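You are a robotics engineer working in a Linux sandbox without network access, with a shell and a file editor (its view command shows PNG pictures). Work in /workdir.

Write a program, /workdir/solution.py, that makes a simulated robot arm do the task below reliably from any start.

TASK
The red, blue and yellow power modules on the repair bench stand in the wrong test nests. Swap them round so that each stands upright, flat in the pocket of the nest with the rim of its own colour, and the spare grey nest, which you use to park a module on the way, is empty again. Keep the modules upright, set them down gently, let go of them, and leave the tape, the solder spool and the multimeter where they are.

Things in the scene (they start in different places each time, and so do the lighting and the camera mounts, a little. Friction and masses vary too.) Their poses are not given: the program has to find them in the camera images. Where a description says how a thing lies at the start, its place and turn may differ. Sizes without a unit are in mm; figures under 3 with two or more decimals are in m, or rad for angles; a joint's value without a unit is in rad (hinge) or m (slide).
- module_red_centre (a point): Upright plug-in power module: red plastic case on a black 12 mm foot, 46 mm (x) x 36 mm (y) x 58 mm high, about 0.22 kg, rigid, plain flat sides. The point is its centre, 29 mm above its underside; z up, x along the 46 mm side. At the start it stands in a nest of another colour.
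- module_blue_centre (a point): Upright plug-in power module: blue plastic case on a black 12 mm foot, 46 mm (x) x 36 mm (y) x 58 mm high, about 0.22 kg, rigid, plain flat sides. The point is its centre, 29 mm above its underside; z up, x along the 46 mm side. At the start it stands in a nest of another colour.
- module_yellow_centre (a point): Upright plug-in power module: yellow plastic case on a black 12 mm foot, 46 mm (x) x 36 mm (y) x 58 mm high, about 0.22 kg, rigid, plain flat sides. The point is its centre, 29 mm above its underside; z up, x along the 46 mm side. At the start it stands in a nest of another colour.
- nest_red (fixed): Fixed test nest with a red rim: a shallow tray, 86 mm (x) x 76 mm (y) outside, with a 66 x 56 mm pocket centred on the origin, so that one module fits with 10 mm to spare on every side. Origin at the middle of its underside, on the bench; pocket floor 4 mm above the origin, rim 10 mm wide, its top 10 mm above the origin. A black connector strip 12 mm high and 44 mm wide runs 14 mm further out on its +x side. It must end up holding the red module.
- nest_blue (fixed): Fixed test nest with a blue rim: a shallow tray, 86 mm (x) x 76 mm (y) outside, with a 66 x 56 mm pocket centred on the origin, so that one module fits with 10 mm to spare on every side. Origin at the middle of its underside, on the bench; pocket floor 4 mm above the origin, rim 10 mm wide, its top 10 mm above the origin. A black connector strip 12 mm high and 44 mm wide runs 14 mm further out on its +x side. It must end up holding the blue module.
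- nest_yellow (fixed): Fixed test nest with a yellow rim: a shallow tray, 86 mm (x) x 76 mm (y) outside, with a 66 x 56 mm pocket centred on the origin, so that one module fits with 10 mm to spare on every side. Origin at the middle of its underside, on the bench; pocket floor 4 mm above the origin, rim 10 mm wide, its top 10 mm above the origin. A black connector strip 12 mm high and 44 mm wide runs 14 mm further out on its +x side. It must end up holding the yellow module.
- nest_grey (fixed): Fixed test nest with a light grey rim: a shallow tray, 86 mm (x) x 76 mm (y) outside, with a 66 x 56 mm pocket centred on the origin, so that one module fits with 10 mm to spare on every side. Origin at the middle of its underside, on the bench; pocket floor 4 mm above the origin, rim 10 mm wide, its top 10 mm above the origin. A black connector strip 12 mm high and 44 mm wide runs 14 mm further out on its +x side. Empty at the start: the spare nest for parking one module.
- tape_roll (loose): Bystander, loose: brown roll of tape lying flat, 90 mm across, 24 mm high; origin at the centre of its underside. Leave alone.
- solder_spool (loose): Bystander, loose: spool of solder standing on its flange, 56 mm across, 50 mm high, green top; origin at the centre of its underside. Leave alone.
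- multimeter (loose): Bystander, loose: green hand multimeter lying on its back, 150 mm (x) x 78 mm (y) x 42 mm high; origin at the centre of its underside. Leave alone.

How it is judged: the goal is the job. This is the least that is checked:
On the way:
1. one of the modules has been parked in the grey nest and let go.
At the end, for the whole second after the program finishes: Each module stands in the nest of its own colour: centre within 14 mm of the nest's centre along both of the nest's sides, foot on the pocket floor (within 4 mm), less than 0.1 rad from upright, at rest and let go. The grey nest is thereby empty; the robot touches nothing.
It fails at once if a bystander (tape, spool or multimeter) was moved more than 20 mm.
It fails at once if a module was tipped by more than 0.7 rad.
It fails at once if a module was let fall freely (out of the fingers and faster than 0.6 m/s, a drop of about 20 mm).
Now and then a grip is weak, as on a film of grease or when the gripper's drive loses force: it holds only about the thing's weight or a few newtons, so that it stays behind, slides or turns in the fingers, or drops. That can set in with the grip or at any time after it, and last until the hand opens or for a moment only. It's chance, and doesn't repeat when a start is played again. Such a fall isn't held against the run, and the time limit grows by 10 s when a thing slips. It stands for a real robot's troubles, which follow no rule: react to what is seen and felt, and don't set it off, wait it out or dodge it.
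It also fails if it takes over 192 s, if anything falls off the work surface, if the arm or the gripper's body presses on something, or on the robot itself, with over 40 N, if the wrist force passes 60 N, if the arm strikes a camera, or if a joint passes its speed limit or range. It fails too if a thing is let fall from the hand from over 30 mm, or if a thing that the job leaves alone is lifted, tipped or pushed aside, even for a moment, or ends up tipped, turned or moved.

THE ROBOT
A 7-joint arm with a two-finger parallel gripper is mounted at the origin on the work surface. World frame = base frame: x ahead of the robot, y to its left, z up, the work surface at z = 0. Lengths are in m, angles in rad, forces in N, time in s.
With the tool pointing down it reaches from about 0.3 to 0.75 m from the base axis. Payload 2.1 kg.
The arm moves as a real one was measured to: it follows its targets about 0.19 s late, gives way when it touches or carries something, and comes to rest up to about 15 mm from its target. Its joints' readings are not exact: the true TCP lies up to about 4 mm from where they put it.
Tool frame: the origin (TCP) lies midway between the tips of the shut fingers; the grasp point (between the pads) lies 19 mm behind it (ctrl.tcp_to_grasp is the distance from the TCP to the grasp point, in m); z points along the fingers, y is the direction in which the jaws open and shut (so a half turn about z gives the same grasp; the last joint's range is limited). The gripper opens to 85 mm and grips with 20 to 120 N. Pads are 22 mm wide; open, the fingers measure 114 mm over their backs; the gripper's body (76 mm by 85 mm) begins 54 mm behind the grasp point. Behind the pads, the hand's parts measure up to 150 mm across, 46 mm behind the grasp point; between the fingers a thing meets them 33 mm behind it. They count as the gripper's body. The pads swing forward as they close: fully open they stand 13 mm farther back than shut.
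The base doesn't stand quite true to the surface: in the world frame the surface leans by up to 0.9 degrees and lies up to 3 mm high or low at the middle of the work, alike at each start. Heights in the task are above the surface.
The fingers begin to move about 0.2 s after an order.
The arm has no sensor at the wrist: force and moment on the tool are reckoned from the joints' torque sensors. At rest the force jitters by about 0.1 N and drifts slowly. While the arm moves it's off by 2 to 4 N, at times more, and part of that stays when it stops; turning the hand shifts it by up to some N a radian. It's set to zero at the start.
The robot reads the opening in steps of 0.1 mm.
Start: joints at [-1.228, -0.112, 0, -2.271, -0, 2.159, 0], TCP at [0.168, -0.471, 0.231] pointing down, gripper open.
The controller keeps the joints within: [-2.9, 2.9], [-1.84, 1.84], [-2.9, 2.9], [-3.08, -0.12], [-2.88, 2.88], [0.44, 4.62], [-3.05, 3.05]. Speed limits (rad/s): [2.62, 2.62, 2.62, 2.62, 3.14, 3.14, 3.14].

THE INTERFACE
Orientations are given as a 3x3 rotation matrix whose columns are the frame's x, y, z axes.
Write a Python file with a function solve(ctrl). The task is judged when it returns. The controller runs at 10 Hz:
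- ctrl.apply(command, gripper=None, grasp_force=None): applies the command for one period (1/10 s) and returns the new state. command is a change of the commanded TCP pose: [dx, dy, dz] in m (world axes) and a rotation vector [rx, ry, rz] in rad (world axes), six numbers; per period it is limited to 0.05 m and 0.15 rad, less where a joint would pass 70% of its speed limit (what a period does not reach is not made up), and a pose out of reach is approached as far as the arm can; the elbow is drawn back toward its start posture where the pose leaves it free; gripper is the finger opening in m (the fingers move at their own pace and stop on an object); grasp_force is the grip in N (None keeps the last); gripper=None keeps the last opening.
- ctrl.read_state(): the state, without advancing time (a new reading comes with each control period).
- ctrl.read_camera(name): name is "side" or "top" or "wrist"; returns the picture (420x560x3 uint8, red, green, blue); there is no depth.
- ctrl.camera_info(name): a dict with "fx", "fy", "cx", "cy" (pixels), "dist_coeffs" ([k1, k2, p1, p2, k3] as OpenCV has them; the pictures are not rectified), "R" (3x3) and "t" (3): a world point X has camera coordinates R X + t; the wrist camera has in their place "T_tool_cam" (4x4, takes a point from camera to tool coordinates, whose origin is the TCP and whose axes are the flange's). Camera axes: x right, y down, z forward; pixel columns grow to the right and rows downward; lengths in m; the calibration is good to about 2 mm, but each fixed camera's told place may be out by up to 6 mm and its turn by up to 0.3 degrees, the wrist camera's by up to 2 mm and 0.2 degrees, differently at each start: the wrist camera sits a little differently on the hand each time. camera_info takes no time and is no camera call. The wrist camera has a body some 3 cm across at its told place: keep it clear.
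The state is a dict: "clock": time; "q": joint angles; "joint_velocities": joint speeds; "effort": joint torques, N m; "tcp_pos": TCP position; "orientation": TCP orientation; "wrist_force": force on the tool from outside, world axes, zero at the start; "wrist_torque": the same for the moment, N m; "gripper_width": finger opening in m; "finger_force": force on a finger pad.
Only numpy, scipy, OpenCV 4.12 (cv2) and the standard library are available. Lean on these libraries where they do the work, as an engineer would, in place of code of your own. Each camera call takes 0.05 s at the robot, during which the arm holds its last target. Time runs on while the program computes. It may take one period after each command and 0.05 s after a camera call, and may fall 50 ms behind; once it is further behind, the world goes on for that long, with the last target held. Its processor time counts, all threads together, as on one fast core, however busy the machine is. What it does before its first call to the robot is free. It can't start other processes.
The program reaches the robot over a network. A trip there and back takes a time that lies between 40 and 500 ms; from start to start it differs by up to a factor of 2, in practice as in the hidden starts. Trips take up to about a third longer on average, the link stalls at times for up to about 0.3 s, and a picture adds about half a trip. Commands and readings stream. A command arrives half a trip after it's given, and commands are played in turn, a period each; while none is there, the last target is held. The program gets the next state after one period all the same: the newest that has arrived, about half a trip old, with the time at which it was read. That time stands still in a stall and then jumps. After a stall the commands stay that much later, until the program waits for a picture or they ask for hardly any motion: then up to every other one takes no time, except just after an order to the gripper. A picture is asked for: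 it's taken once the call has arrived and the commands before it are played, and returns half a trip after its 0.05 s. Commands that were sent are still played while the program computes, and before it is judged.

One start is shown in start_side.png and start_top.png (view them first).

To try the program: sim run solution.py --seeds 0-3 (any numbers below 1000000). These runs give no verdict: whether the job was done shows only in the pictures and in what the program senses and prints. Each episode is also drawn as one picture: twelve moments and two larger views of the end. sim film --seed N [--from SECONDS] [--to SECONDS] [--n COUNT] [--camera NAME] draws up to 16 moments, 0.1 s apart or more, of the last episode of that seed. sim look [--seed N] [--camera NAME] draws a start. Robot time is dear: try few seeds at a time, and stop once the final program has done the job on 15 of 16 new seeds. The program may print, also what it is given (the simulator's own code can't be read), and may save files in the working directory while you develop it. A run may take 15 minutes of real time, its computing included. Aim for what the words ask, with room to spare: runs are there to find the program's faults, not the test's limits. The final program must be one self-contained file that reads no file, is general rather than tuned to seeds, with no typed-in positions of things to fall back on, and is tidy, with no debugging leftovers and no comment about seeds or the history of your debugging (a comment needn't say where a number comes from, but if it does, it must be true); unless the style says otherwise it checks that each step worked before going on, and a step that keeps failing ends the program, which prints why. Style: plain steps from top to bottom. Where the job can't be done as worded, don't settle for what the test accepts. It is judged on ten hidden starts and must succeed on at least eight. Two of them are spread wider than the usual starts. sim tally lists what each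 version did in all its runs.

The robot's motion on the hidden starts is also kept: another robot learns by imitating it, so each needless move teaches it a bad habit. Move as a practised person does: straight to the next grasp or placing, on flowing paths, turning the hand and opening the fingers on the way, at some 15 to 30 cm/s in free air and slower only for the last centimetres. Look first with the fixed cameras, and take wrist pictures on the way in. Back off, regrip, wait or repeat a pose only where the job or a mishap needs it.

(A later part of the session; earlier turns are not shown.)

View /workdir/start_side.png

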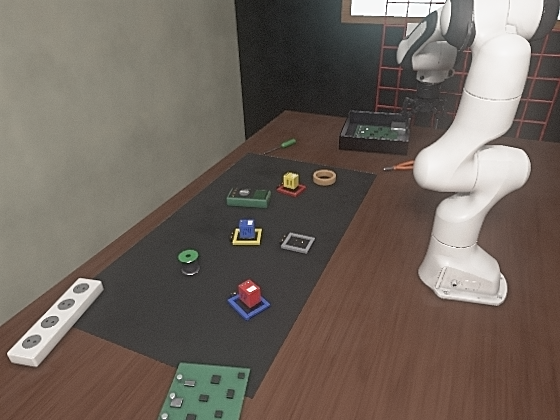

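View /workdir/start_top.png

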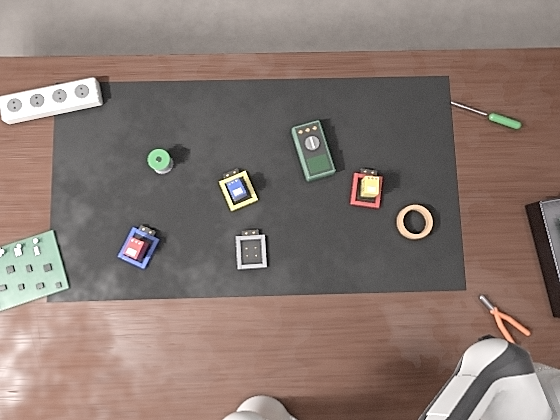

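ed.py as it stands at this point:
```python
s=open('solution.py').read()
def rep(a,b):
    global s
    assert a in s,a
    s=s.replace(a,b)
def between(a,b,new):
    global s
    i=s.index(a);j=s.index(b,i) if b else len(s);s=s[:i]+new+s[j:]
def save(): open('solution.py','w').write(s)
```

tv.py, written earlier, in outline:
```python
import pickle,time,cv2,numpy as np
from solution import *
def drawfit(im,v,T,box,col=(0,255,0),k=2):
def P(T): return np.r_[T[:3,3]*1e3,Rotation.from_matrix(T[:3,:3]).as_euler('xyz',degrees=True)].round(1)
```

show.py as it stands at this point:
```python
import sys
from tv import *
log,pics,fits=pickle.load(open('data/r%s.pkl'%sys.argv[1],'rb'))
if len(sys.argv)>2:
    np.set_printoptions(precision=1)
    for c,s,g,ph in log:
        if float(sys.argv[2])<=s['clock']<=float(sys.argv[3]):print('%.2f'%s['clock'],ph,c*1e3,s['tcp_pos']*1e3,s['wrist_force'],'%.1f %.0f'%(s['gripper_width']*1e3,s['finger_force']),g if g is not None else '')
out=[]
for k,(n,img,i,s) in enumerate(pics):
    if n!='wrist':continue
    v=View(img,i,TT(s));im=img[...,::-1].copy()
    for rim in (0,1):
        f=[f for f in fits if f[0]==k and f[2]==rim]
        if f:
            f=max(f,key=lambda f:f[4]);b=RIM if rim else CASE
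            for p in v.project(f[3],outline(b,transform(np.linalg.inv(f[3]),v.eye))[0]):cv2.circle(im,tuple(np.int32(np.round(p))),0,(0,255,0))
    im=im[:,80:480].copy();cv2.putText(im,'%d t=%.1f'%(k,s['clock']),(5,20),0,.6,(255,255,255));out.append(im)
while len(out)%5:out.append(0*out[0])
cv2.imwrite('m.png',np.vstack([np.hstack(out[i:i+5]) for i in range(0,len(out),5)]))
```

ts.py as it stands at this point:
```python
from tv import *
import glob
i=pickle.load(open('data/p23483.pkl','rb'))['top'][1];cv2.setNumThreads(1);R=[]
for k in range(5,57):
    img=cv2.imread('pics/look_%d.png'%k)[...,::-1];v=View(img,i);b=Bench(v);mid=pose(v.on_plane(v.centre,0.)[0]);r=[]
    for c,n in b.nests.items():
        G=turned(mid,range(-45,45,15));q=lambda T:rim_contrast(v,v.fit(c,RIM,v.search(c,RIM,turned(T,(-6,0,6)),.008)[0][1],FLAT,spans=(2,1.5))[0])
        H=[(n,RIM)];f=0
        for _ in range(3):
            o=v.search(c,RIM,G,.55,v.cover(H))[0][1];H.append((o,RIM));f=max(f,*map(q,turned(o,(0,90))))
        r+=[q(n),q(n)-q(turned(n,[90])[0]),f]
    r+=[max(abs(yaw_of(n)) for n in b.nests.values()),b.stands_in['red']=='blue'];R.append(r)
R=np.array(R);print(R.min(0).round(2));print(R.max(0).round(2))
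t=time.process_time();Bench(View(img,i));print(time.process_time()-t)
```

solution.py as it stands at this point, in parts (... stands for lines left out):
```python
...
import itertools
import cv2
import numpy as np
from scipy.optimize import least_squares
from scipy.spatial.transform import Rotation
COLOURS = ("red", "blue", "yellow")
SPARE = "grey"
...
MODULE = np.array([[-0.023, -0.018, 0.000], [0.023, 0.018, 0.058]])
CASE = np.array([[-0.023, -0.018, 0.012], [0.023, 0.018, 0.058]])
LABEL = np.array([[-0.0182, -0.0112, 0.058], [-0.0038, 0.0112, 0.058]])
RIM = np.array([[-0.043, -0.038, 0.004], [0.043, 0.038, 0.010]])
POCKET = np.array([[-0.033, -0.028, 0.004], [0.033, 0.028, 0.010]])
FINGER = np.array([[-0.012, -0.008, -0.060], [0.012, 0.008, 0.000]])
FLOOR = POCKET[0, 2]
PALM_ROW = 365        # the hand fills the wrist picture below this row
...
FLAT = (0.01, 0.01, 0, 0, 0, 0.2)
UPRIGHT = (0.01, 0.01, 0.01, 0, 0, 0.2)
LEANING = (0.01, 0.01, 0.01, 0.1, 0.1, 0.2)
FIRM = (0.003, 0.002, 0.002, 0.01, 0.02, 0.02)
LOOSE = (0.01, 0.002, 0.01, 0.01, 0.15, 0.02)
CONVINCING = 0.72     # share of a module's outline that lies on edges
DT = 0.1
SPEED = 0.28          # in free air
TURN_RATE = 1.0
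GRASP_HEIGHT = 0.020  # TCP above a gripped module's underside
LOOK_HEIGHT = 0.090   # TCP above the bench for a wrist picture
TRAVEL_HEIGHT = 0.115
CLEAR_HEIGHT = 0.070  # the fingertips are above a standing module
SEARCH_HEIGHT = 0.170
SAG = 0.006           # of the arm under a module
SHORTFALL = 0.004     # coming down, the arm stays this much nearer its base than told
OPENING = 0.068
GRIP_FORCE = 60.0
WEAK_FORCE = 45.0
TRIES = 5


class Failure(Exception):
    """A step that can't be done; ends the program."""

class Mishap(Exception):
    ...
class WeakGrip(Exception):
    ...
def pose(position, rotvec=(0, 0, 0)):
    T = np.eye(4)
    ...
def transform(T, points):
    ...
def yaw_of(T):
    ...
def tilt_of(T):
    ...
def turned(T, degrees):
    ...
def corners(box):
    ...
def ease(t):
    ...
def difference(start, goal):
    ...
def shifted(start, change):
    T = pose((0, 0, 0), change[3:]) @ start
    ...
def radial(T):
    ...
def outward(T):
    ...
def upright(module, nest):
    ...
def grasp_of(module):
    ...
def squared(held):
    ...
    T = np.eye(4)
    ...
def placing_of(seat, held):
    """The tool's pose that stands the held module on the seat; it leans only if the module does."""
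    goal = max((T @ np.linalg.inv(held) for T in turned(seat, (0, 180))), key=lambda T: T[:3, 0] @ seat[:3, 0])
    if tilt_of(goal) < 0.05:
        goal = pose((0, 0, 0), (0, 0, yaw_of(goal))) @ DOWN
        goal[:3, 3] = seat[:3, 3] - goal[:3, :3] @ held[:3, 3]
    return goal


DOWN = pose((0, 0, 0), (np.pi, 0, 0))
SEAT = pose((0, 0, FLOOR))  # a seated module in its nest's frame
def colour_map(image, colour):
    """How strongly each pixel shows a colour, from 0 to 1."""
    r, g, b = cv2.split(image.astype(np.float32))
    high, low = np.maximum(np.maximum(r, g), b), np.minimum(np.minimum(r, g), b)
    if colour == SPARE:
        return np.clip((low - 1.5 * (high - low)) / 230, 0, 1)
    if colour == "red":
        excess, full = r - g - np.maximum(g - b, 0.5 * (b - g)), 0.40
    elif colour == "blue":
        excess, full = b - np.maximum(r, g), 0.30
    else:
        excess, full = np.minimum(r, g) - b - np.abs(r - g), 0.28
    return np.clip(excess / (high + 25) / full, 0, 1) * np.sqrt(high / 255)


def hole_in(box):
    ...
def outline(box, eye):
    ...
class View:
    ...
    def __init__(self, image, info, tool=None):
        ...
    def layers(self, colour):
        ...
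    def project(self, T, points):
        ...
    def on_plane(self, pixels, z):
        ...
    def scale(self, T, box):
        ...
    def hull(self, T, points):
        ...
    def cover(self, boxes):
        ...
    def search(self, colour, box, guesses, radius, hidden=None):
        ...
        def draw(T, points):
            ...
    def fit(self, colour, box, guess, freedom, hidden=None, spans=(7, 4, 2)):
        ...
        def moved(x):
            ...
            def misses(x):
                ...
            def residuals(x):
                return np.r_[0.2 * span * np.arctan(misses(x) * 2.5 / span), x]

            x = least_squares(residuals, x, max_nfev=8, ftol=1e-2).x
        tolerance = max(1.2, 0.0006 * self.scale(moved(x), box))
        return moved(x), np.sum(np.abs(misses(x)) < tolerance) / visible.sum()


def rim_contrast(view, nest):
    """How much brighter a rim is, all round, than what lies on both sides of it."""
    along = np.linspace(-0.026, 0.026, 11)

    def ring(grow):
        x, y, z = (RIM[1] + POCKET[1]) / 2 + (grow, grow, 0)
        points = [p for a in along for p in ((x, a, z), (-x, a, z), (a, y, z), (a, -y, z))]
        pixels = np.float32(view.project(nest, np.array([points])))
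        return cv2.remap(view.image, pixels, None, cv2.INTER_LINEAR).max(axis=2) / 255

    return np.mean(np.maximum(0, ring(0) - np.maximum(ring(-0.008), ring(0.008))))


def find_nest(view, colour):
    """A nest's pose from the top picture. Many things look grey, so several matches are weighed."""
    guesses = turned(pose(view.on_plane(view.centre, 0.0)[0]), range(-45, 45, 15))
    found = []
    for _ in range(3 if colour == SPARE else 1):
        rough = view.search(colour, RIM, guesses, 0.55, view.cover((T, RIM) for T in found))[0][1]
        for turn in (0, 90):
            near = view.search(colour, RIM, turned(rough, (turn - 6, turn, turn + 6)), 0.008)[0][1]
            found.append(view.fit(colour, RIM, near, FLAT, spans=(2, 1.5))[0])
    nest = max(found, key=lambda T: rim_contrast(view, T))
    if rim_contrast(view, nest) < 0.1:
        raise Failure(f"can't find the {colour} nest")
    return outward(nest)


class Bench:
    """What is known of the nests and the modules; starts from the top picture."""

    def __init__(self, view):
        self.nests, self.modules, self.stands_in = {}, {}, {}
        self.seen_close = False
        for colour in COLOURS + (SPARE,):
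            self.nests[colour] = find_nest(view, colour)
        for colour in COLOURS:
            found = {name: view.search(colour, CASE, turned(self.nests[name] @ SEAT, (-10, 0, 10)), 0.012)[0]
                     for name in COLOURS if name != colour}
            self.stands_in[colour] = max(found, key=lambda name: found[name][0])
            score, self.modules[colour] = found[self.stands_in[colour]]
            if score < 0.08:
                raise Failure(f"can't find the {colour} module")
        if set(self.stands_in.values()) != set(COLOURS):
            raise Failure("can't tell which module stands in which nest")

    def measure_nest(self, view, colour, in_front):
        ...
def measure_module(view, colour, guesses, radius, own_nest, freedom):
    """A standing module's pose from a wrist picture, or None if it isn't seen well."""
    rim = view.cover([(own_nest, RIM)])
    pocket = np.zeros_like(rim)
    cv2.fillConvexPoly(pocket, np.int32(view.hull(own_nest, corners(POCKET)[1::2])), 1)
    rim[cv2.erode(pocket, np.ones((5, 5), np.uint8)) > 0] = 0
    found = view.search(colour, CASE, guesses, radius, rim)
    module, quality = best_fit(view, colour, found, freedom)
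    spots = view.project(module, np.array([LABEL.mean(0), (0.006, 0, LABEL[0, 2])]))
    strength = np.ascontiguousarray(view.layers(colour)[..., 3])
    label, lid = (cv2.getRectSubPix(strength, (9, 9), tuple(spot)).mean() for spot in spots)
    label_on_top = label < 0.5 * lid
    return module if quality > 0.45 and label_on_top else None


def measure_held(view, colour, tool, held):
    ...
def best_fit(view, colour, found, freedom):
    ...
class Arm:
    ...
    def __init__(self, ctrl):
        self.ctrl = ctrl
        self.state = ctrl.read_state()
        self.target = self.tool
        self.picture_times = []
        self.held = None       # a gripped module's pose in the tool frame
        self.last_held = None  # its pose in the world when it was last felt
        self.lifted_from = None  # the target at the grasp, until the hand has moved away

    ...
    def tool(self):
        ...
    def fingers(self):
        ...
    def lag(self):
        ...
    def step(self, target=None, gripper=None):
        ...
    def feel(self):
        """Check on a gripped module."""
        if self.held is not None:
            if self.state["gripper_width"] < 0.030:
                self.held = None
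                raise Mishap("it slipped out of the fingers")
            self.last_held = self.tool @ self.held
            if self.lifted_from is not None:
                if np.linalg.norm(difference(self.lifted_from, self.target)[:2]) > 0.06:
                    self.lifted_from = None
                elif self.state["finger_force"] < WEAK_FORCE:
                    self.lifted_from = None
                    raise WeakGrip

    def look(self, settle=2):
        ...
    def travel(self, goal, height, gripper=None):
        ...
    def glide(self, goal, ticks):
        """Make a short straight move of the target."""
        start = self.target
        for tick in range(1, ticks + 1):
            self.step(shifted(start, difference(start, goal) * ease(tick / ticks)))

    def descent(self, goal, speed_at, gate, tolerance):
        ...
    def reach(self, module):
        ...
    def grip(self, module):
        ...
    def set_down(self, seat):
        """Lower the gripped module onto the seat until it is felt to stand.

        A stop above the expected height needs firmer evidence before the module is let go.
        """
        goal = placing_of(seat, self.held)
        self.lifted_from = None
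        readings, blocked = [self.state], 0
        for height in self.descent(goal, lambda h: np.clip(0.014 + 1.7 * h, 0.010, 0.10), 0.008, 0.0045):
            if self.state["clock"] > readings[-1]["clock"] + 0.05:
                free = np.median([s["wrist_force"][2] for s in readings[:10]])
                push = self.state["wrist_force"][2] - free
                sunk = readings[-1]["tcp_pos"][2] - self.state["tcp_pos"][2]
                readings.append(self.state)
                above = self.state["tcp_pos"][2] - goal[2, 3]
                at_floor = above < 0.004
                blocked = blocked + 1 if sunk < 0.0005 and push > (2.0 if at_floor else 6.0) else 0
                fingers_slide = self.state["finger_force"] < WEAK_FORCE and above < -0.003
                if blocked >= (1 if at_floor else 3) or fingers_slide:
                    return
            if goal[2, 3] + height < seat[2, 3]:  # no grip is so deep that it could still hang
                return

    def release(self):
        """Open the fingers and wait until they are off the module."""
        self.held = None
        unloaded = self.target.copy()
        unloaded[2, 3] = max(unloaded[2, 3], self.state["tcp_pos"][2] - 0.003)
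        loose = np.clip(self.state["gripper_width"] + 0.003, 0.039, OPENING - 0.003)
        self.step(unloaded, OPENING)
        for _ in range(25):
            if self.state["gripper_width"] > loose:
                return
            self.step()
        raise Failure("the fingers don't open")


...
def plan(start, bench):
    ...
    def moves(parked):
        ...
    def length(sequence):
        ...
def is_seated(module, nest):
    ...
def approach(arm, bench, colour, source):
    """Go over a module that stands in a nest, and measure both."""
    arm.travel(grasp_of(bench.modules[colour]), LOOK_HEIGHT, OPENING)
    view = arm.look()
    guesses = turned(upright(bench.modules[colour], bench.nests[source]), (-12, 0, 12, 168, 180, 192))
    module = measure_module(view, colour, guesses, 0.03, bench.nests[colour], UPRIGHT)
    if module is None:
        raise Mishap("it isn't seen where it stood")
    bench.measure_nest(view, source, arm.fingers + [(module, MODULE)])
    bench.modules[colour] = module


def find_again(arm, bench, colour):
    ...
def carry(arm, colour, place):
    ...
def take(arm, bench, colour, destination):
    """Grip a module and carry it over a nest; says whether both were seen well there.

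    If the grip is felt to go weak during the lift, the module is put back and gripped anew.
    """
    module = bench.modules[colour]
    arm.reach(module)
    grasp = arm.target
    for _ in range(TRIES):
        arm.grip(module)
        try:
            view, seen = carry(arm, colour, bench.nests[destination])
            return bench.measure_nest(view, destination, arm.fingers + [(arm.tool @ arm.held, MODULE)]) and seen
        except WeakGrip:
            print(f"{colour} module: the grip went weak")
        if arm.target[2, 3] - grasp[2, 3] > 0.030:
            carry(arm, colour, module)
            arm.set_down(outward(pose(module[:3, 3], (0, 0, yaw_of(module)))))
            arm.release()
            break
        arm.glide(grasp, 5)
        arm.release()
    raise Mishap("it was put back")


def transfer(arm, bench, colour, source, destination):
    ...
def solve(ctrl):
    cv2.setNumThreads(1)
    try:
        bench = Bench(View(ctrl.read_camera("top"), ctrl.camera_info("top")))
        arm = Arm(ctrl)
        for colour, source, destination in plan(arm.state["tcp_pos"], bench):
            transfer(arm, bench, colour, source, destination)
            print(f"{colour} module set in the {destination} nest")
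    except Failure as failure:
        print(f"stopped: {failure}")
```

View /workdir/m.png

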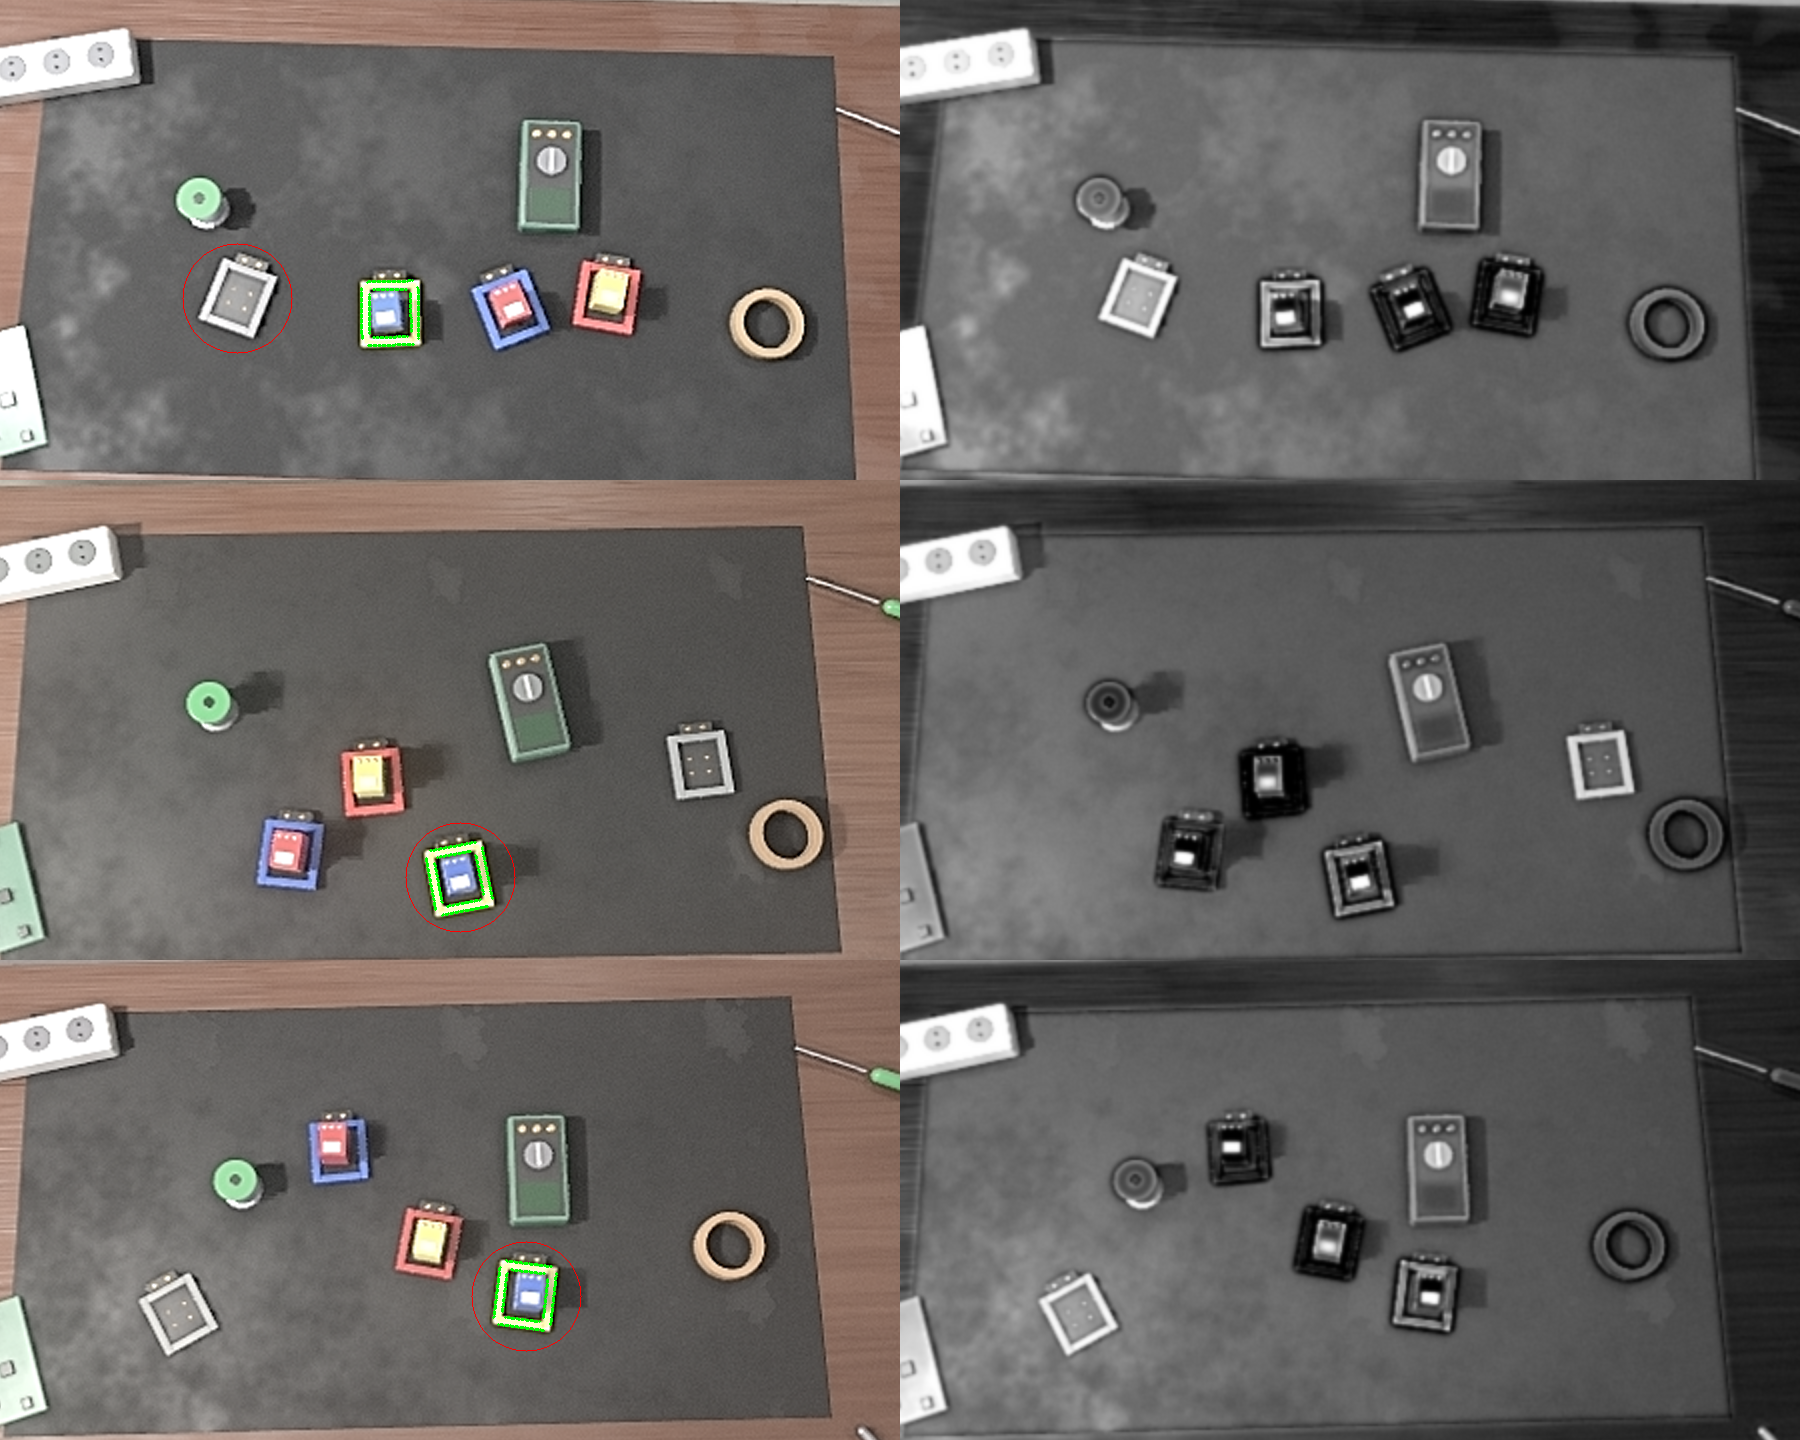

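```bash
cd /workdir; python3 - <<'E'
from ed import *
between("def rim_contrast(","class Bench:",'''def find_nest(view, colour, others):
    """A nest's pose from the top picture. The others are masked, as a pale rim can pass for grey."""
    guesses = turned(pose(view.on_plane(view.centre, 0.0)[0]), range(-45, 45, 10))
    score, rough = view.search(colour, RIM, guesses, 0.55, view.cover((T, RIM) for T in others))[0]
    if score < 0.08:
        raise Failure(f"can't find the {colour} nest")
    options = []
    for turn in (0, 90):
        score, near = view.search(colour, RIM, turned(rough, (turn - 5, turn, turn + 5)), 0.008)[0]
        nest, quality = view.fit(colour, RIM, near, FLAT, spans=(2, 1.5))
        options.append((score * quality, outward(nest)))
    return max(options, key=lambda option: option[0])[1]


''')
rep("find_nest(view, colour)\n","find_nest(view, colour, self.nests.values())\n")
save()
E
cat > ts.py <<'E'
from tv import *
i=pickle.load(open('data/p23483.pkl','rb'))['top'][1];cv2.setNumThreads(1);R=[];out=[]
for k in range(5,57):
    img=cv2.imread('pics/look_%d.png'%k)[...,::-1].copy();v=View(img,i);b=Bench(v);G=turned(pose(v.on_plane(v.centre,0.)[0]),range(-45,45,10));r=[];H=[];row=[]
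    for c,n in b.nests.items():
        a=v.search(c,RIM,G,.55,v.cover(H))[0][0];H.append((n,RIM));r+=[a,v.search(c,RIM,G,.55,v.cover(H))[0][0]/a]
        g=-np.arange(-30,30)*.0022;X,Y=np.meshgrid(g,g,indexing='ij');row.append(cv2.remap(img,np.float32(v.project(n,np.dstack([X,Y,0*X+.01]))),None,1))
    out.append(np.hstack(row));R.append(r+[max(abs(yaw_of(n)) for n in b.nests.values())])
R=np.array(R);print(R.min(0).round(2));print(R.max(0).round(2))
cv2.imwrite('m.png',np.vstack([np.hstack(out[i:i+4]) for i in range(0,52,4)])[...,::-1])
E
python3 ts.py
```

View /workdir/m.png

```text
[0.21 0.2  0.18 0.17 0.14 0.06 0.31 0.24 0.15]
[0.38 0.44 0.36 0.46 0.3  0.26 0.48 0.48 0.58]
```

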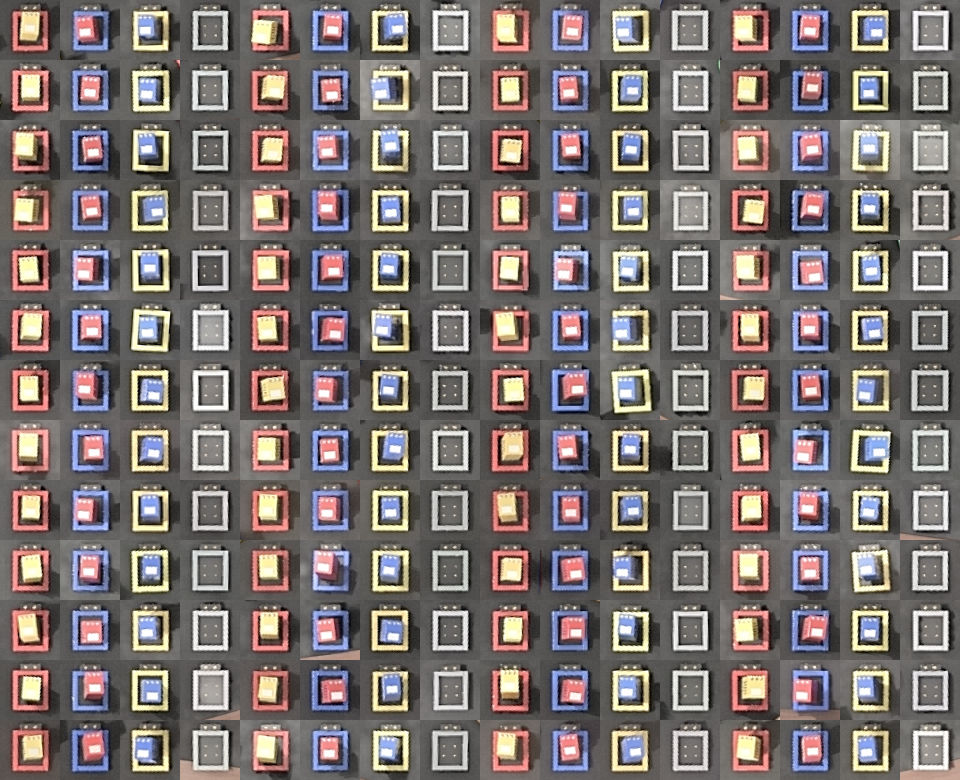

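```bash
cd /workdir; python3 - <<'E'
from ed import *
rep("np.minimum(r, g) - b - np.abs(r - g), 0.28","np.minimum(r, g) - b - np.maximum(g - r, 0.7 * (r - g)), 0.28")
save()
E
python3 ts.py; cat solution.py tail.py > dev.py; sim run dev.py --seeds 108-108;  sim run dev.py --seeds 122-123; sim run dev.py --seeds 133-133
```

```text
[0.21 0.2  0.18 0.17 0.13 0.07 0.31 0.24 0.15]
[0.38 0.44 0.36 0.46 0.3  0.37 0.48 0.48 0.58]
seed 108: ran (50.18 s, 0.41 s of it while the program computed)
  peaks (forces smoothed over 0.04 s; joint_speed as a share of its limit): {'wrist_N': 7.74, 'joint_speed': 0.36}
  printed:
      grasp 4.8+0.8 lag 5 [ -3.4  -0.  -21.4  -0.   -0.3   0. ] F 61
      down 8.8+2.3 held [ -2.4   0.9 -21.   -0.1   0.5  -0.7] seat [ 2.7  0.3 -0.1 -0.7  1.1 -0.8]
    red module set in the grey nest
      grasp 15.4+0.8 lag 5 [  0.8  -0.  -20.5  -0.   -0.5   0. ] F 60
      down 18.8+2.3 held [  0.7   1.5 -18.4   0.1   0.1   0.5] seat [ 1.6 -0.8 -2.3  0.   1.2  0.2]
    blue module set in the blue nest
      grasp 25.1+0.8 lag 5 [ -3.6  -0.  -21.2  -0.   -0.5   0. ] F 60
      down 28.9+2.2 held [ -1.6   1.1 -20.9  -0.   -0.7  -0.4] seat [-0.7 -0.3 -3.2  0.4  0.2 -0.6]
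    yellow module set in the yellow nest
      grasp 35.3+0.8 lag 5 [ -2.7  -0.  -21.1  -0.   -0.5   0. ] F 60
    red module: the grip went weak
      grasp 37.6+0.8 lag 5 [ -7.   -0.  -24.1  -0.    0.1  -0. ] F 60
      down 42.1+2.7 held [ -1.8   1.1 -21.6   0.   -7.   -0.5] seat [ 2.2 -0.9 -2.6  0.7  0.5  0.4]
    red module set in the red nest
      t=47.4 q 0rN79 0rN48 0bN90 0bN55 0yN96 0yN78 0gN100 0gN50 1rM84 1bN92 2rM86 2gN89 3bM69 3bM69 3bM67 3bM37 3bM37 3bM38 3yN96 4bM72 4bN82 5yM86 5rN95 6yM87 6yN99 7rM88 7gN94 8rM55 8rM86 8rN99 9rM40 9rM35 9rM39 9rM80 9rN99
       /workdir/data/r471921.pkl
seed 108 drawn, picture: /workdir/pics/film_17_108.png
1 run
seed 122: ran (51.2 s, 0.45 s of it while the program computed)
  peaks (forces smoothed over 0.04 s; joint_speed as a share of its limit): {'wrist_N': 8.75, 'joint_speed': 0.41}
  printed:
      grasp 5.1+0.8 lag 6 [ -2.2  -0.  -20.1  -0.   -0.7   0. ] F 60
      down 9.8+2.5 held [ -4.2   1.5 -16.3  -0.3   0.   -0.7] seat [ 1.7 -0.3 -0.7 -0.7  0.6 -0.9]
    blue module set in the grey nest
      grasp 17.1+0.8 lag 6 [  0.6  -0.  -20.2  -0.   -0.7   0. ] F 62
      down 20.9+2.3 held [ -2.2   1.1 -20.3  -0.1   0.9   0. ] seat [-0.8  0.4  0.4  0.4  1.6 -1.1]
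    yellow module set in the yellow nest
      grasp 27.4+0.9 lag 6 [  1.1  -0.  -20.6  -0.   -0.5   0. ] F 60
      down 31.0+2.6 held [  2.2   1.3 -21.4  -0.2  -0.8  -0.3] seat [-0.3 -1.2 -2.2  0.1  0.3 -1.1]
    red module set in the red nest
      grasp 38.8+0.9 lag 6 [ -0.2  -0.  -21.2  -0.   -0.6   0. ] F 61
      down 42.9+2.5 held [  1.3   1.4 -23.7  -0.1  -0.9  -0.8] seat [ 2.3  2.  -2.6 -0.6 -0.2 -0.7]
    blue module set in the blue nest
      t=48.0 q 0rN87 0rN58 0bN94 0bN62 0yN96 0yN53 0gN100 0gN51 1bM75 1yN92 2bM86 2gN94 3yM94 3rN96 4yM66 4yM65 4yM72 4yN93 5rM88 5bN100 6rM90 6rN97 7bM68 7bM66 7bM72 7gN94 8bM88 8bN100 9bM84 9bN99
       /workdir/data/r199218.pkl
seed 123: ran (49.21 s, 0.53 s of it while the program computed)
  peaks (forces smoothed over 0.04 s; joint_speed as a share of its limit): {'wrist_N': 9.87, 'joint_speed': 0.35}
  printed:
      grasp 4.5+0.9 lag 5 [ -3.9  -0.  -20.3  -0.   -0.5   0. ] F 62
      down 8.9+2.1 held [ -4.    0.9 -21.5  -0.2   0.1  -0.1] seat [ 1.4  0.9 -1.3  0.   0.9  0.3]
    yellow module set in the grey nest
      grasp 15.7+0.9 lag 5 [ -1.3  -0.  -20.3  -0.   -0.5   0. ] F 61
      down 19.6+2.2 held [ -3.3   0.8 -20.7  -0.1   2.2   0.3] seat [-0.1  0.  -1.2 -0.4  3.  -0.2]
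    red module set in the red nest
      grasp 26.1+0.9 lag 5 [  0.2  -0.  -20.1  -0.   -0.6   0. ] F 61
      down 29.6+2.4 held [ -0.4   1.1 -18.5  -0.   -0.6   0.2] seat [ 1.1 -0.8 -3.5 -0.2  0.3 -0.9]
    blue module set in the blue nest
      grasp 36.8+0.8 lag 5 [  1.9  -0.  -19.5  -0.   -0.7   0. ] F 57
      down 40.5+3.5 held [ -2.3   1.2 -26.5  -0.1   3.    0.5] seat [-2.6  0.4 -2.7 -0.3  0.8  0.3]
    yellow module set in the yellow nest
      t=46.4 q 0rN87 0rN52 0bN88 0bN62 0yN99 0yN79 0gN100 0gN51 1yM90 1rN96 2yM85 2gN96 3rM91 3bN94 4rM85 4rN94 5bM79 5yN98 6bM91 6bN99 7yM89 7gN95 8yM63 8yM79 8yN86 9yM92 9yN99
       /workdir/data/r426735.pkl
seed 122 drawn, picture: /workdir/pics/film_19_122.png
seed 123 drawn, picture: /workdir/pics/film_19_123.png
2 run
seed 133: ran (54.93 s, 0.4 s of it while the program computed)
  peaks (forces smoothed over 0.04 s; joint_speed as a share of its limit): {'wrist_N': 9.37, 'joint_speed': 0.41}
  printed:
      grasp 4.7+0.8 lag 5 [  0.3  -0.  -20.2  -0.   -0.6   0. ] F 62
      down 9.9+2.2 held [  0.7   0.9 -21.8  -0.1   0.5  -0.6] seat [ 2.6 -1.  -0.3 -1.1  0.9 -0.6]
    red module set in the grey nest
      grasp 17.1+1.0 lag 6 [ -2.2  -0.  -20.6  -0.   -0.7   0. ] F 61
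      down 21.7+2.3 held [ -2.4   1.6 -18.3   0.    0.3  -0.2] seat [ 1.   0.4 -3.1  0.6  1.1 -0.7]
    blue module set in the blue nest
      grasp 29.0+0.8 lag 6 [ -0.5  -0.  -21.1  -0.   -0.5   0. ] F 61
    yellow module: the grip went weak
      grasp 31.2+0.9 lag 6 [ -1.7  -0.  -21.4  -0.   -0.3   0. ] F 61
      down 34.9+2.8 held [  0.3   1.4 -21.4  -0.1   0.   -0.1] seat [ 0.4  0.3 -3.6 -0.6  1.1 -0.7]
    yellow module set in the yellow nest
      grasp 42.9+1.0 lag 6 [ -1.1  -0.  -19.9  -0.   -0.7   0. ] F 62
      down 47.2+2.1 held [ -1.4   0.8 -20.5  -0.2  -1.1  -0.4] seat [ 0.2 -0.1 -0.2 -0.9 -0.2 -0.5]
    red module set in the red nest
      t=51.9 q 0rN91 0rN61 0bN83 0bN75 0yN86 0yN62 0gN100 0gN50 1rM68 1rM68 1rM74 1bN92 2rM84 2gN94 3bM64 3bM64 3bM68 3bM45 3bM39 3bM12 3yN96 4bM80 4bN99 5yM93 5rN98 6yM87 6yN95 7rM72 7rM72 7rM72 7rM51 7rM28 7rM31 7gN96 8rM85 8rN100 9rM83 9rN96
       /workdir/data/r116666.pkl
seed 133 drawn, picture: /workdir/pics/film_20_133.png
1 run
```

```bash
cd /workdir; python3 show.py 471921 36 40.5; cp m.png m1.png; python3 show.py 426735;  python3 -c "
import cv2,numpy as np
cv2.imwrite('m.png',np.vstack([cv2.imread('m1.png'),cv2.imread('m.png')]))"
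```

View /workdir/m.png

```text
36.08 grip [572.5 259.5  17. ] [566.8 255.5  19.1] [-1.3 -1.3 -1.9] 35.4 60 
36.15 travel [572.5 259.5  19.7] [566.4 255.3  18.2] [-2.2 -1.8 10.3] 35.4 62 
36.23 travel [572.5 259.5  27.6] [566.6 255.2  18.1] [-1.  -1.7 -0.9] 35.4 62 
36.34 travel [572.5 259.5  39.7] [566.5 255.2  18. ] [-0.4 -1.4 -1.2] 35.6 31 
36.47 travel [572.5 259.5  37.5] [566.5 255.2  18. ] [-0.7 -1.3 -1.1] 35.6 30 
36.58 travel [572.5 259.5  31.9] [566.6 255.3  18.1] [-1.1 -1.7 -2.2] 35.6 30 
36.58 travel [572.5 259.5  24.9] [566.6 255.3  18.1] [-1.1 -1.7 -2.2] 35.6 30 
36.70 travel [572.5 259.5  19.2] [567.9 255.7  19. ] [-0.7 -2.3 -3.3] 35.6 30 
36.87 travel [572.5 259.5  17. ] [571.9 257.4  25. ] [-0.9 -0.2 -2.8] 35.6 30 
36.98 release [572.5 259.5  22. ] [573.  257.9  27.4] [-0.1 -0.4 -3.5] 35.6 30 0.068
37.07 release [572.5 259.5  22. ] [573.  257.8  27.4] [-0.5 -0.1 -3.4] 35.6 30 
37.12 release [572.5 259.5  22. ] [572.9 257.6  27.1] [-0.7 -0.3 -2.6] 35.6 30 
37.20 release [572.5 259.5  22. ] [572.2 257.1  25.3] [ 0.1  0.2 -2.3] 35.6 30 
37.38 release [572.5 259.5  22. ] [571.  256.5  22.2] [-0.7 -0.7  4.2] 35.4 62 
37.47 release [572.5 259.5  22. ] [571.  256.5  22.2] [ 0.4 -0.2 -0.8] 35.9 16 
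37.57 release [572.5 259.5  22. ] [570.9 256.4  21.9] [-0.3  0.2 -0.8] 49.8 0 
37.64 grip [572.5 259.5  22. ] [571.  256.4  21.9] [-0.2  0.4 -0.8] 60.9 0 0.0
37.77 grip [572.5 259.5  22. ] [571.  256.3  21.9] [-0.   0.5 -0.8] 68.0 0 
37.86 grip [572.5 259.5  22. ] [571.  256.2  21.9] [ 0.   0.5 -0.7] 68.0 0 
37.98 grip [572.5 259.5  22. ] [571.  256.2  21.9] [ 0.   0.4 -0.8] 68.0 0 
38.08 grip [572.5 259.5  22. ] [571.  256.1  21.9] [ 0.   0.6 -0.9] 66.6 0 
38.14 grip [572.5 259.5  22. ] [571.1 256.1  21.9] [-0.   0.5 -0.9] 57.4 0 
38.22 grip [572.5 259.5  22. ] [571.1 256.1  21.9] [-0.1  0.6 -0.9] 46.2 0 
38.22 grip [572.5 259.5  22. ] [571.1 256.1  21.9] [-0.1  0.6 -0.9] 46.2 0 
38.40 grip [572.5 259.5  22. ] [571.2 256.2  22.2] [0.1 0.5 0. ] 35.4 60 
38.57 travel [572.5 259.5  24.7] [571.2 256.2  22.2] [ 0.2  0.3 -0.2] 35.4 60 
38.66 travel [572.5 259.5  32.5] [571.2 256.2  22.2] [ 0.2  0.2 -0.2] 35.4 60 
38.77 travel [572.5 259.5  44.6] [571.2 256.2  22.2] [-0.   0.5 -0.3] 35.4 60 
38.86 travel [572.5 259.5  59.7] [571.2 256.2  22.2] [ 0.1  0.5 -0.2] 35.4 60 
38.97 travel [572.5 259.5  76. ] [571.2 256.2  22.2] [-0.   0.4 -0.5] 35.4 60 
39.06 travel [572.5 257.3  91.8] [571.4 256.3  22.4] [ 0.1  0.2 -2.9] 35.4 60 
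39.15 travel [572.5 248.8 105.4] [572.2 256.5  24.2] [-0.2 -0.6 -3.4] 35.4 60 
39.27 travel [572.5 231.8 115.3] [573.7 256.8  32.5] [ 0.4 -1.2 -5.4] 35.4 60 
39.35 travel [572.5 207.5 120.4] [575.  257.   43.5] [-0.9 -1.7 -5.6] 35.4 60 
39.44 travel [572.5 179.7 121. ] [576.4 257.1  58.9] [ 0.6  0.1 -2.5] 35.4 60 
39.52 travel [572.5 151.7 121. ] [577.2 256.   72.5] [-0.8 -1.7 -2.4] 35.4 60 
39.66 travel [572.5 123.7 121. ] [579.7 247.7  96.1] [-1.   1.1 -3.1] 35.4 60 
39.77 travel [572.5  95.7 121. ] [582.4 229.8 109. ] [ 0.2  1.3 -2.1] 35.4 60 
39.86 travel [572.5  67.7 121. ] [583.9 209.2 113.2] [-1.4  0.1 -1.6] 35.4 60 
39.98 travel [572.4  39.7 121. ] [583.7 173.  113.9] [ 0.6 -2.  -1.3] 35.4 60 
40.08 travel [572.4  11.7 121. ] [582.1 140.5 112.8] [-0.   0.  -2.4] 35.4 60 
40.17 travel [572.4 -16.3 121. ] [580.6 109.9 112. ] [-0.5 -0.6 -2.2] 35.4 60 
40.27 travel [572.4 -44.3 121. ] [579.3  81.2 111.9] [-0.7 -0.1 -2. ] 35.4 60 
40.32 travel [572.4 -72.3 121. ] [578.8  69.6 112. ] [-0.3 -0.9 -2.9] 35.4 60 
40.45 travel [ 572.4 -100.3  121. ] [577.2  32.8 112.5] [-0.9 -0.5 -2.8] 35.4 60
```

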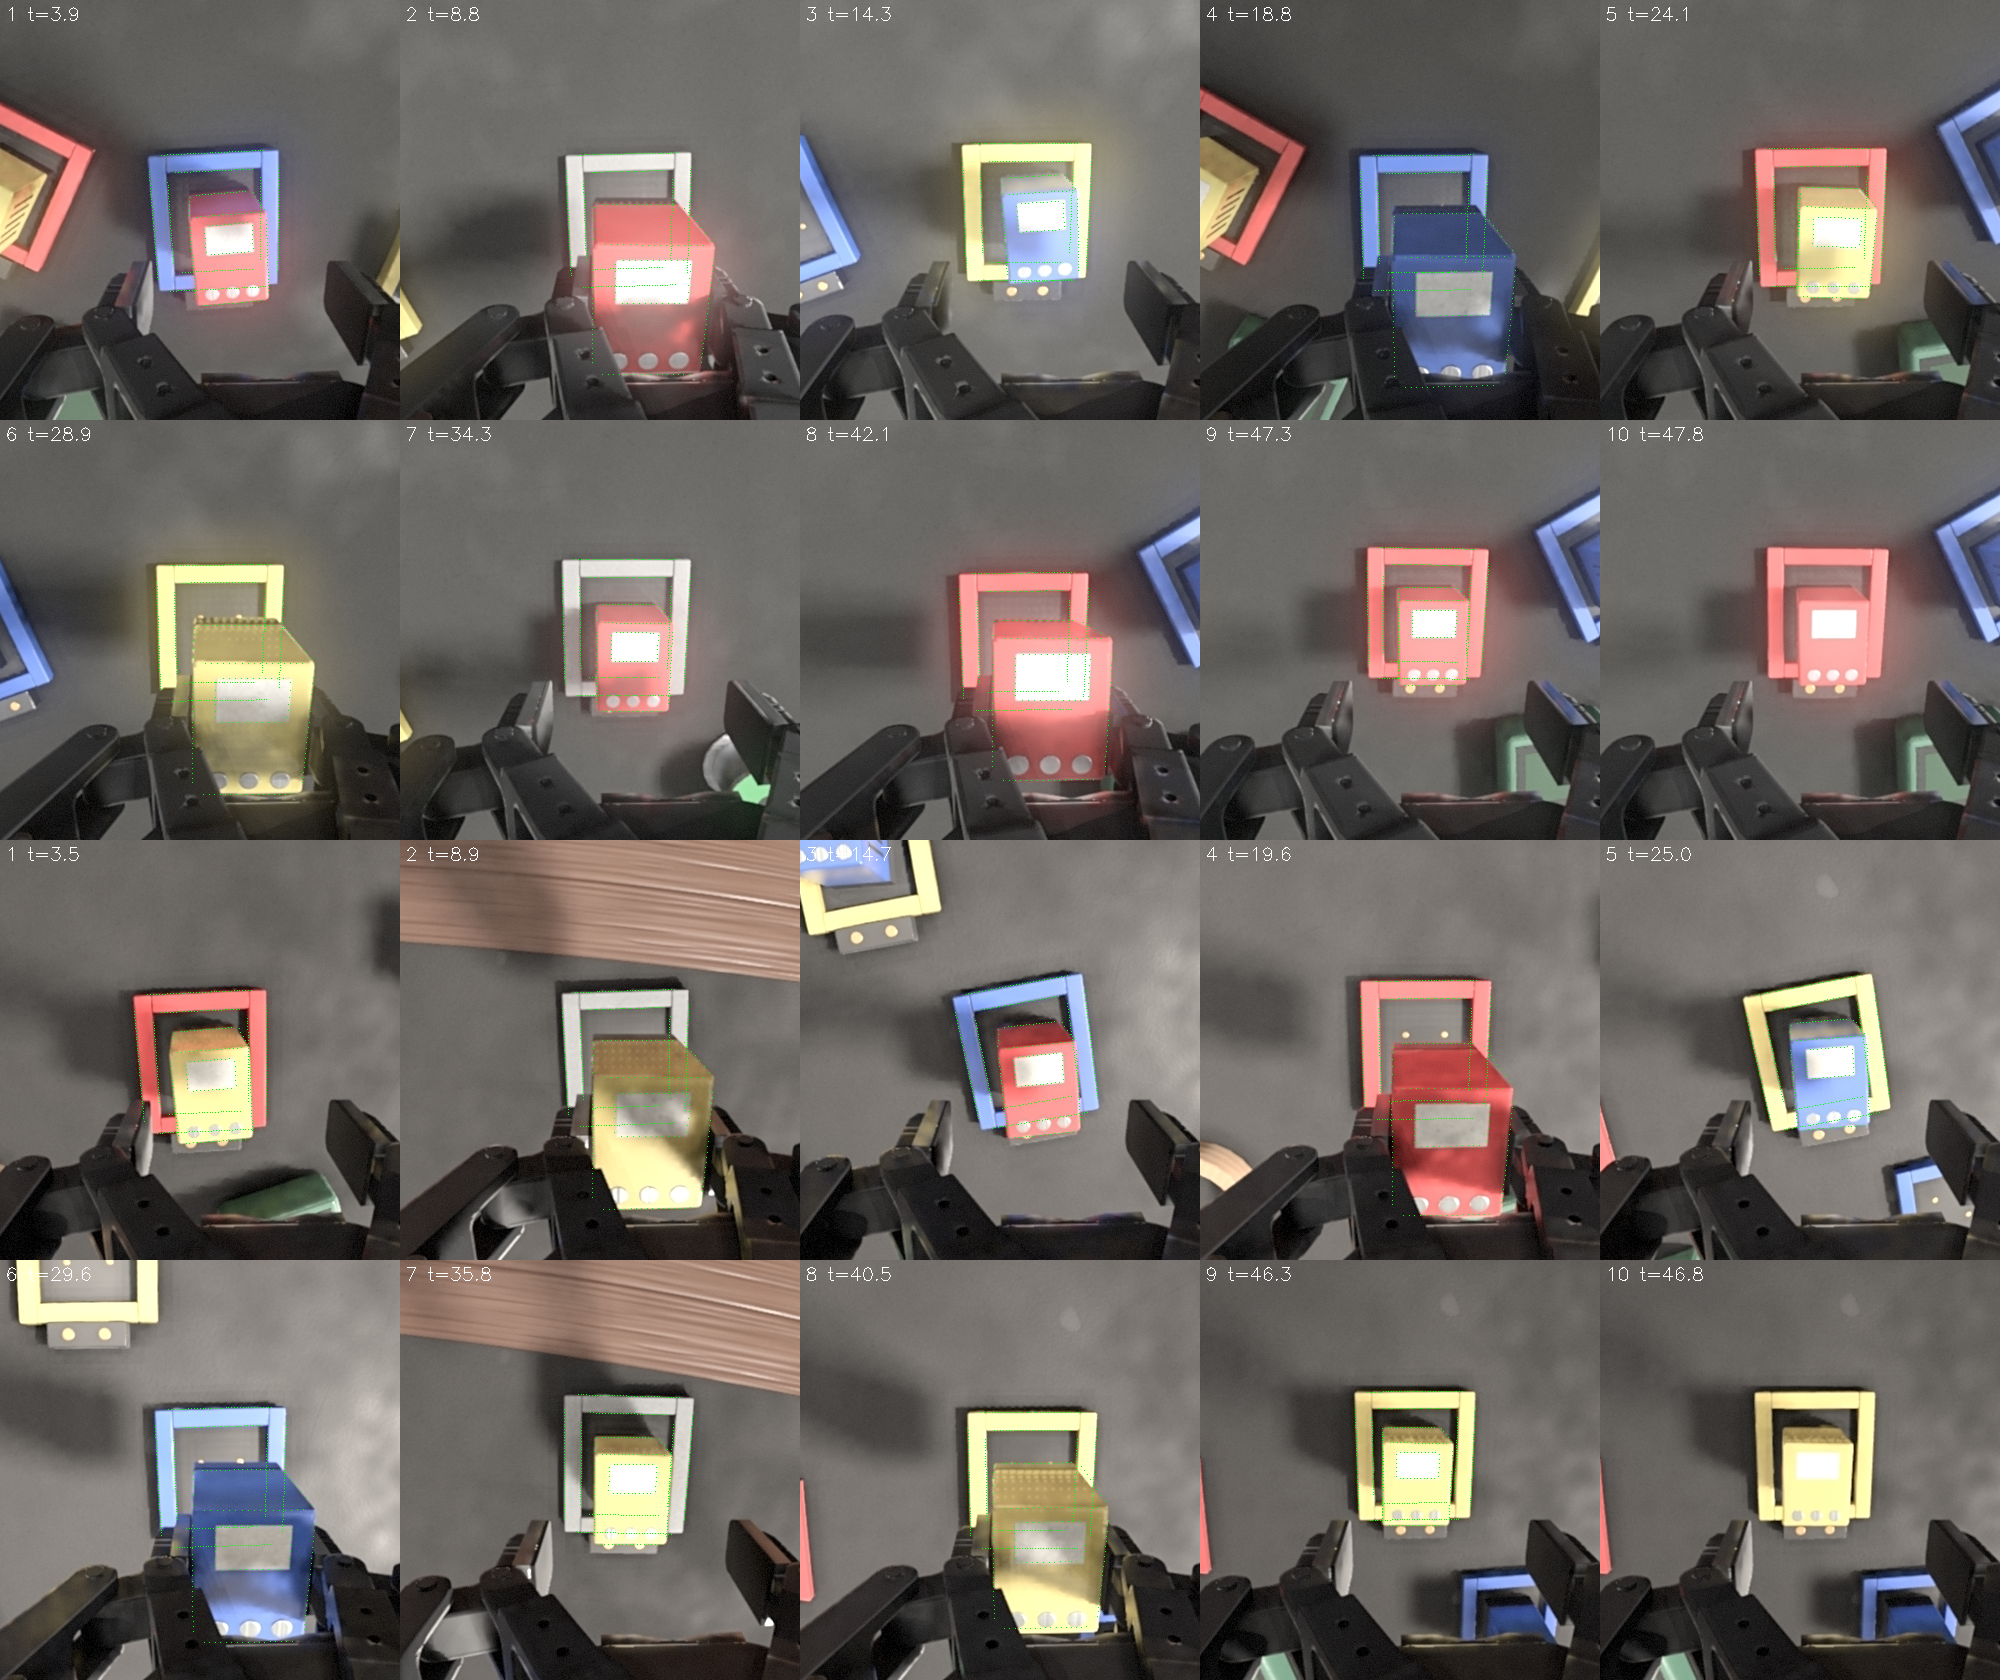

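```bash
cd /workdir; python3 - <<'E'
from ed import *
rep('''or fingers_slide:
                    return
            if goal[2, 3] + height < seat[2, 3]:  # no grip is so deep that it could still hang
                return
''','''or fingers_slide:
                    break
            if goal[2, 3] + height < seat[2, 3]:  # no grip is so deep that it could still hang
                break
        unloaded = self.target.copy()
        unloaded[2, 3] = max(unloaded[2, 3], self.state["tcp_pos"][2] - 0.003)
        self.release(unloaded)
''')
rep("until it is felt to stand.","until it is felt to stand, and let go.")
rep('''        self.held = None
        unloaded = self.target.copy()
        unloaded[2, 3] = max(unloaded[2, 3], self.state["tcp_pos"][2] - 0.003)
''','''        self.held = None
''')
rep("def release(self):","def release(self, target=None):")
rep("self.step(unloaded, OPENING)","self.step(target, OPENING)")
rep('''yaw_of(module)))))
            arm.release()
''','''yaw_of(module)))))
''')
rep('''@ SEAT)
            arm.release()
''','''@ SEAT)
''')
rep('''        """Make a short straight move of the target."""
        start = self.target
        for tick in range(1, ticks + 1):''','''        """Make a short straight move and let the arm catch up."""
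        start = self.target
        for tick in range(1, ticks + 3):''')
rep("tilt_of(goal) < 0.05","tilt_of(goal) < 0.07")
rep("WEAK_FORCE = 45.0","WEAK_FORCE = 48.0")
rep('''    found = view.search(colour, CASE, guesses, radius, rim)
''','''    found = view.search(colour, CASE, guesses[:1], 0.008, rim) + view.search(colour, CASE, guesses, radius, rim)
''')
rep('''from a wrist picture, or None if it isn't seen well."""
    rim =''','''from a wrist picture, or None if it isn't seen well.

    The first guess is the likeliest. The rim of the module's own colour is masked in the search.
    """
    rim =''')
rep("(-12, 0, 12, 168, 180, 192)","(0, -12, 12, 168, 180, 192)")
rep('''            print(f"{colour} module set in the {destination} nest")
''','''            off = np.linalg.norm(difference(bench.nests[destination], bench.modules[colour])[:2])
            print(f"{colour} module stands in the {destination} nest, {off * 1000:.0f} mm from its centre")
''')
save()
E
sim run solution.py --seeds 1000-1003; sim run solution.py --seeds 1004-1007
```

```text
seed 1000: ran (50.64 s, 0.42 s of it while the program computed)
  peaks (forces smoothed over 0.04 s; joint_speed as a share of its limit): {'wrist_N': 10.98, 'joint_speed': 0.33}
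  printed:
    blue module stands in the grey nest, 4 mm from its centre
    yellow module: the grip went weak
    yellow module stands in the yellow nest, 3 mm from its centre
    red module stands in the red nest, 2 mm from its centre
    blue module stands in the blue nest, 3 mm from its centre
seed 1001: ran (47.05 s, 0.38 s of it while the program computed)
  peaks (forces smoothed over 0.04 s; joint_speed as a share of its limit): {'wrist_N': 9.64, 'joint_speed': 0.46}
  printed:
    blue module stands in the grey nest, 2 mm from its centre
    yellow module stands in the yellow nest, 2 mm from its centre
    red module stands in the red nest, 0 mm from its centre
    blue module stands in the blue nest, 5 mm from its centre
seed 1002: ran (52.72 s, 0.4 s of it while the program computed)
  peaks (forces smoothed over 0.04 s; joint_speed as a share of its limit): {'wrist_N': 9.82, 'joint_speed': 0.34}
  printed:
    blue module stands in the grey nest, 3 mm from its centre
    yellow module stands in the yellow nest, 1 mm from its centre
    red module stands in the red nest, 2 mm from its centre
    blue module stands in the blue nest, 2 mm from its centre
seed 1003: ran (57.53 s, 0.47 s of it while the program computed)
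  peaks (forces smoothed over 0.04 s; joint_speed as a share of its limit): {'wrist_N': 10.62, 'joint_speed': 0.29}
  printed:
    yellow module: the grip went weak
    yellow module stands in the grey nest, 2 mm from its centre
    red module stands in the red nest, 1 mm from its centre
    blue module stands in the blue nest, 2 mm from its centre
    yellow module stands in the yellow nest, 6 mm from its centre
seed 1000 drawn, picture: /workdir/pics/film_24_1000.png
seed 1001 drawn, picture: /workdir/pics/film_24_1001.png
seed 1002 drawn, picture: /workdir/pics/film_24_1002.png
seed 1003 drawn, picture: /workdir/pics/film_24_1003.png
4 run
seed 1004: ran (56.83 s, 0.82 s of it while the program computed)
  peaks (forces smoothed over 0.04 s; joint_speed as a share of its limit): {'wrist_N': 9.85, 'joint_speed': 0.42}
  printed:
    yellow module stands in the grey nest, 2 mm from its centre
    red module stands in the red nest, 0 mm from its centre
    blue module: the grip went weak
    blue module: it was put back
    blue module stands in the blue nest, 0 mm from its centre
    yellow module stands in the yellow nest, 3 mm from its centre
seed 1005: ran (52.6 s, 0.45 s of it while the program computed)
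  peaks (forces smoothed over 0.04 s; joint_speed as a share of its limit): {'wrist_N': 8.29, 'joint_speed': 0.41}
  printed:
    red module stands in the grey nest, 2 mm from its centre
    blue module stands in the blue nest, 2 mm from its centre
    yellow module stands in the yellow nest, 3 mm from its centre
    red module stands in the red nest, 6 mm from its centre
seed 1006: ran (50.96 s, 0.33 s of it while the program computed)
  peaks (forces smoothed over 0.04 s; joint_speed as a share of its limit): {'wrist_N': 9.31, 'joint_speed': 0.44}
  printed:
    red module stands in the grey nest, 3 mm from its centre
    blue module stands in the blue nest, 2 mm from its centre
    yellow module stands in the yellow nest, 3 mm from its centre
    red module stands in the red nest, 4 mm from its centre
seed 1007: ran (51.94 s, 0.28 s of it while the program computed)
  peaks (forces smoothed over 0.04 s; joint_speed as a share of its limit): {'wrist_N': 10.93, 'joint_speed': 0.33}
  printed:
    yellow module: the grip went weak
    yellow module stands in the grey nest, 2 mm from its centre
    red module: the grip went weak
    red module stands in the red nest, 2 mm from its centre
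    blue module stands in the blue nest, 2 mm from its centre
    yellow module stands in the yellow nest, 3 mm from its centre
seed 1004 drawn, picture: /workdir/pics/film_28_1004.png
seed 1005 drawn, picture: /workdir/pics/film_28_1005.png
seed 1006 drawn, picture: /workdir/pics/film_28_1006.png
seed 1007 drawn, picture: /workdir/pics/film_28_1007.png
4 run
```

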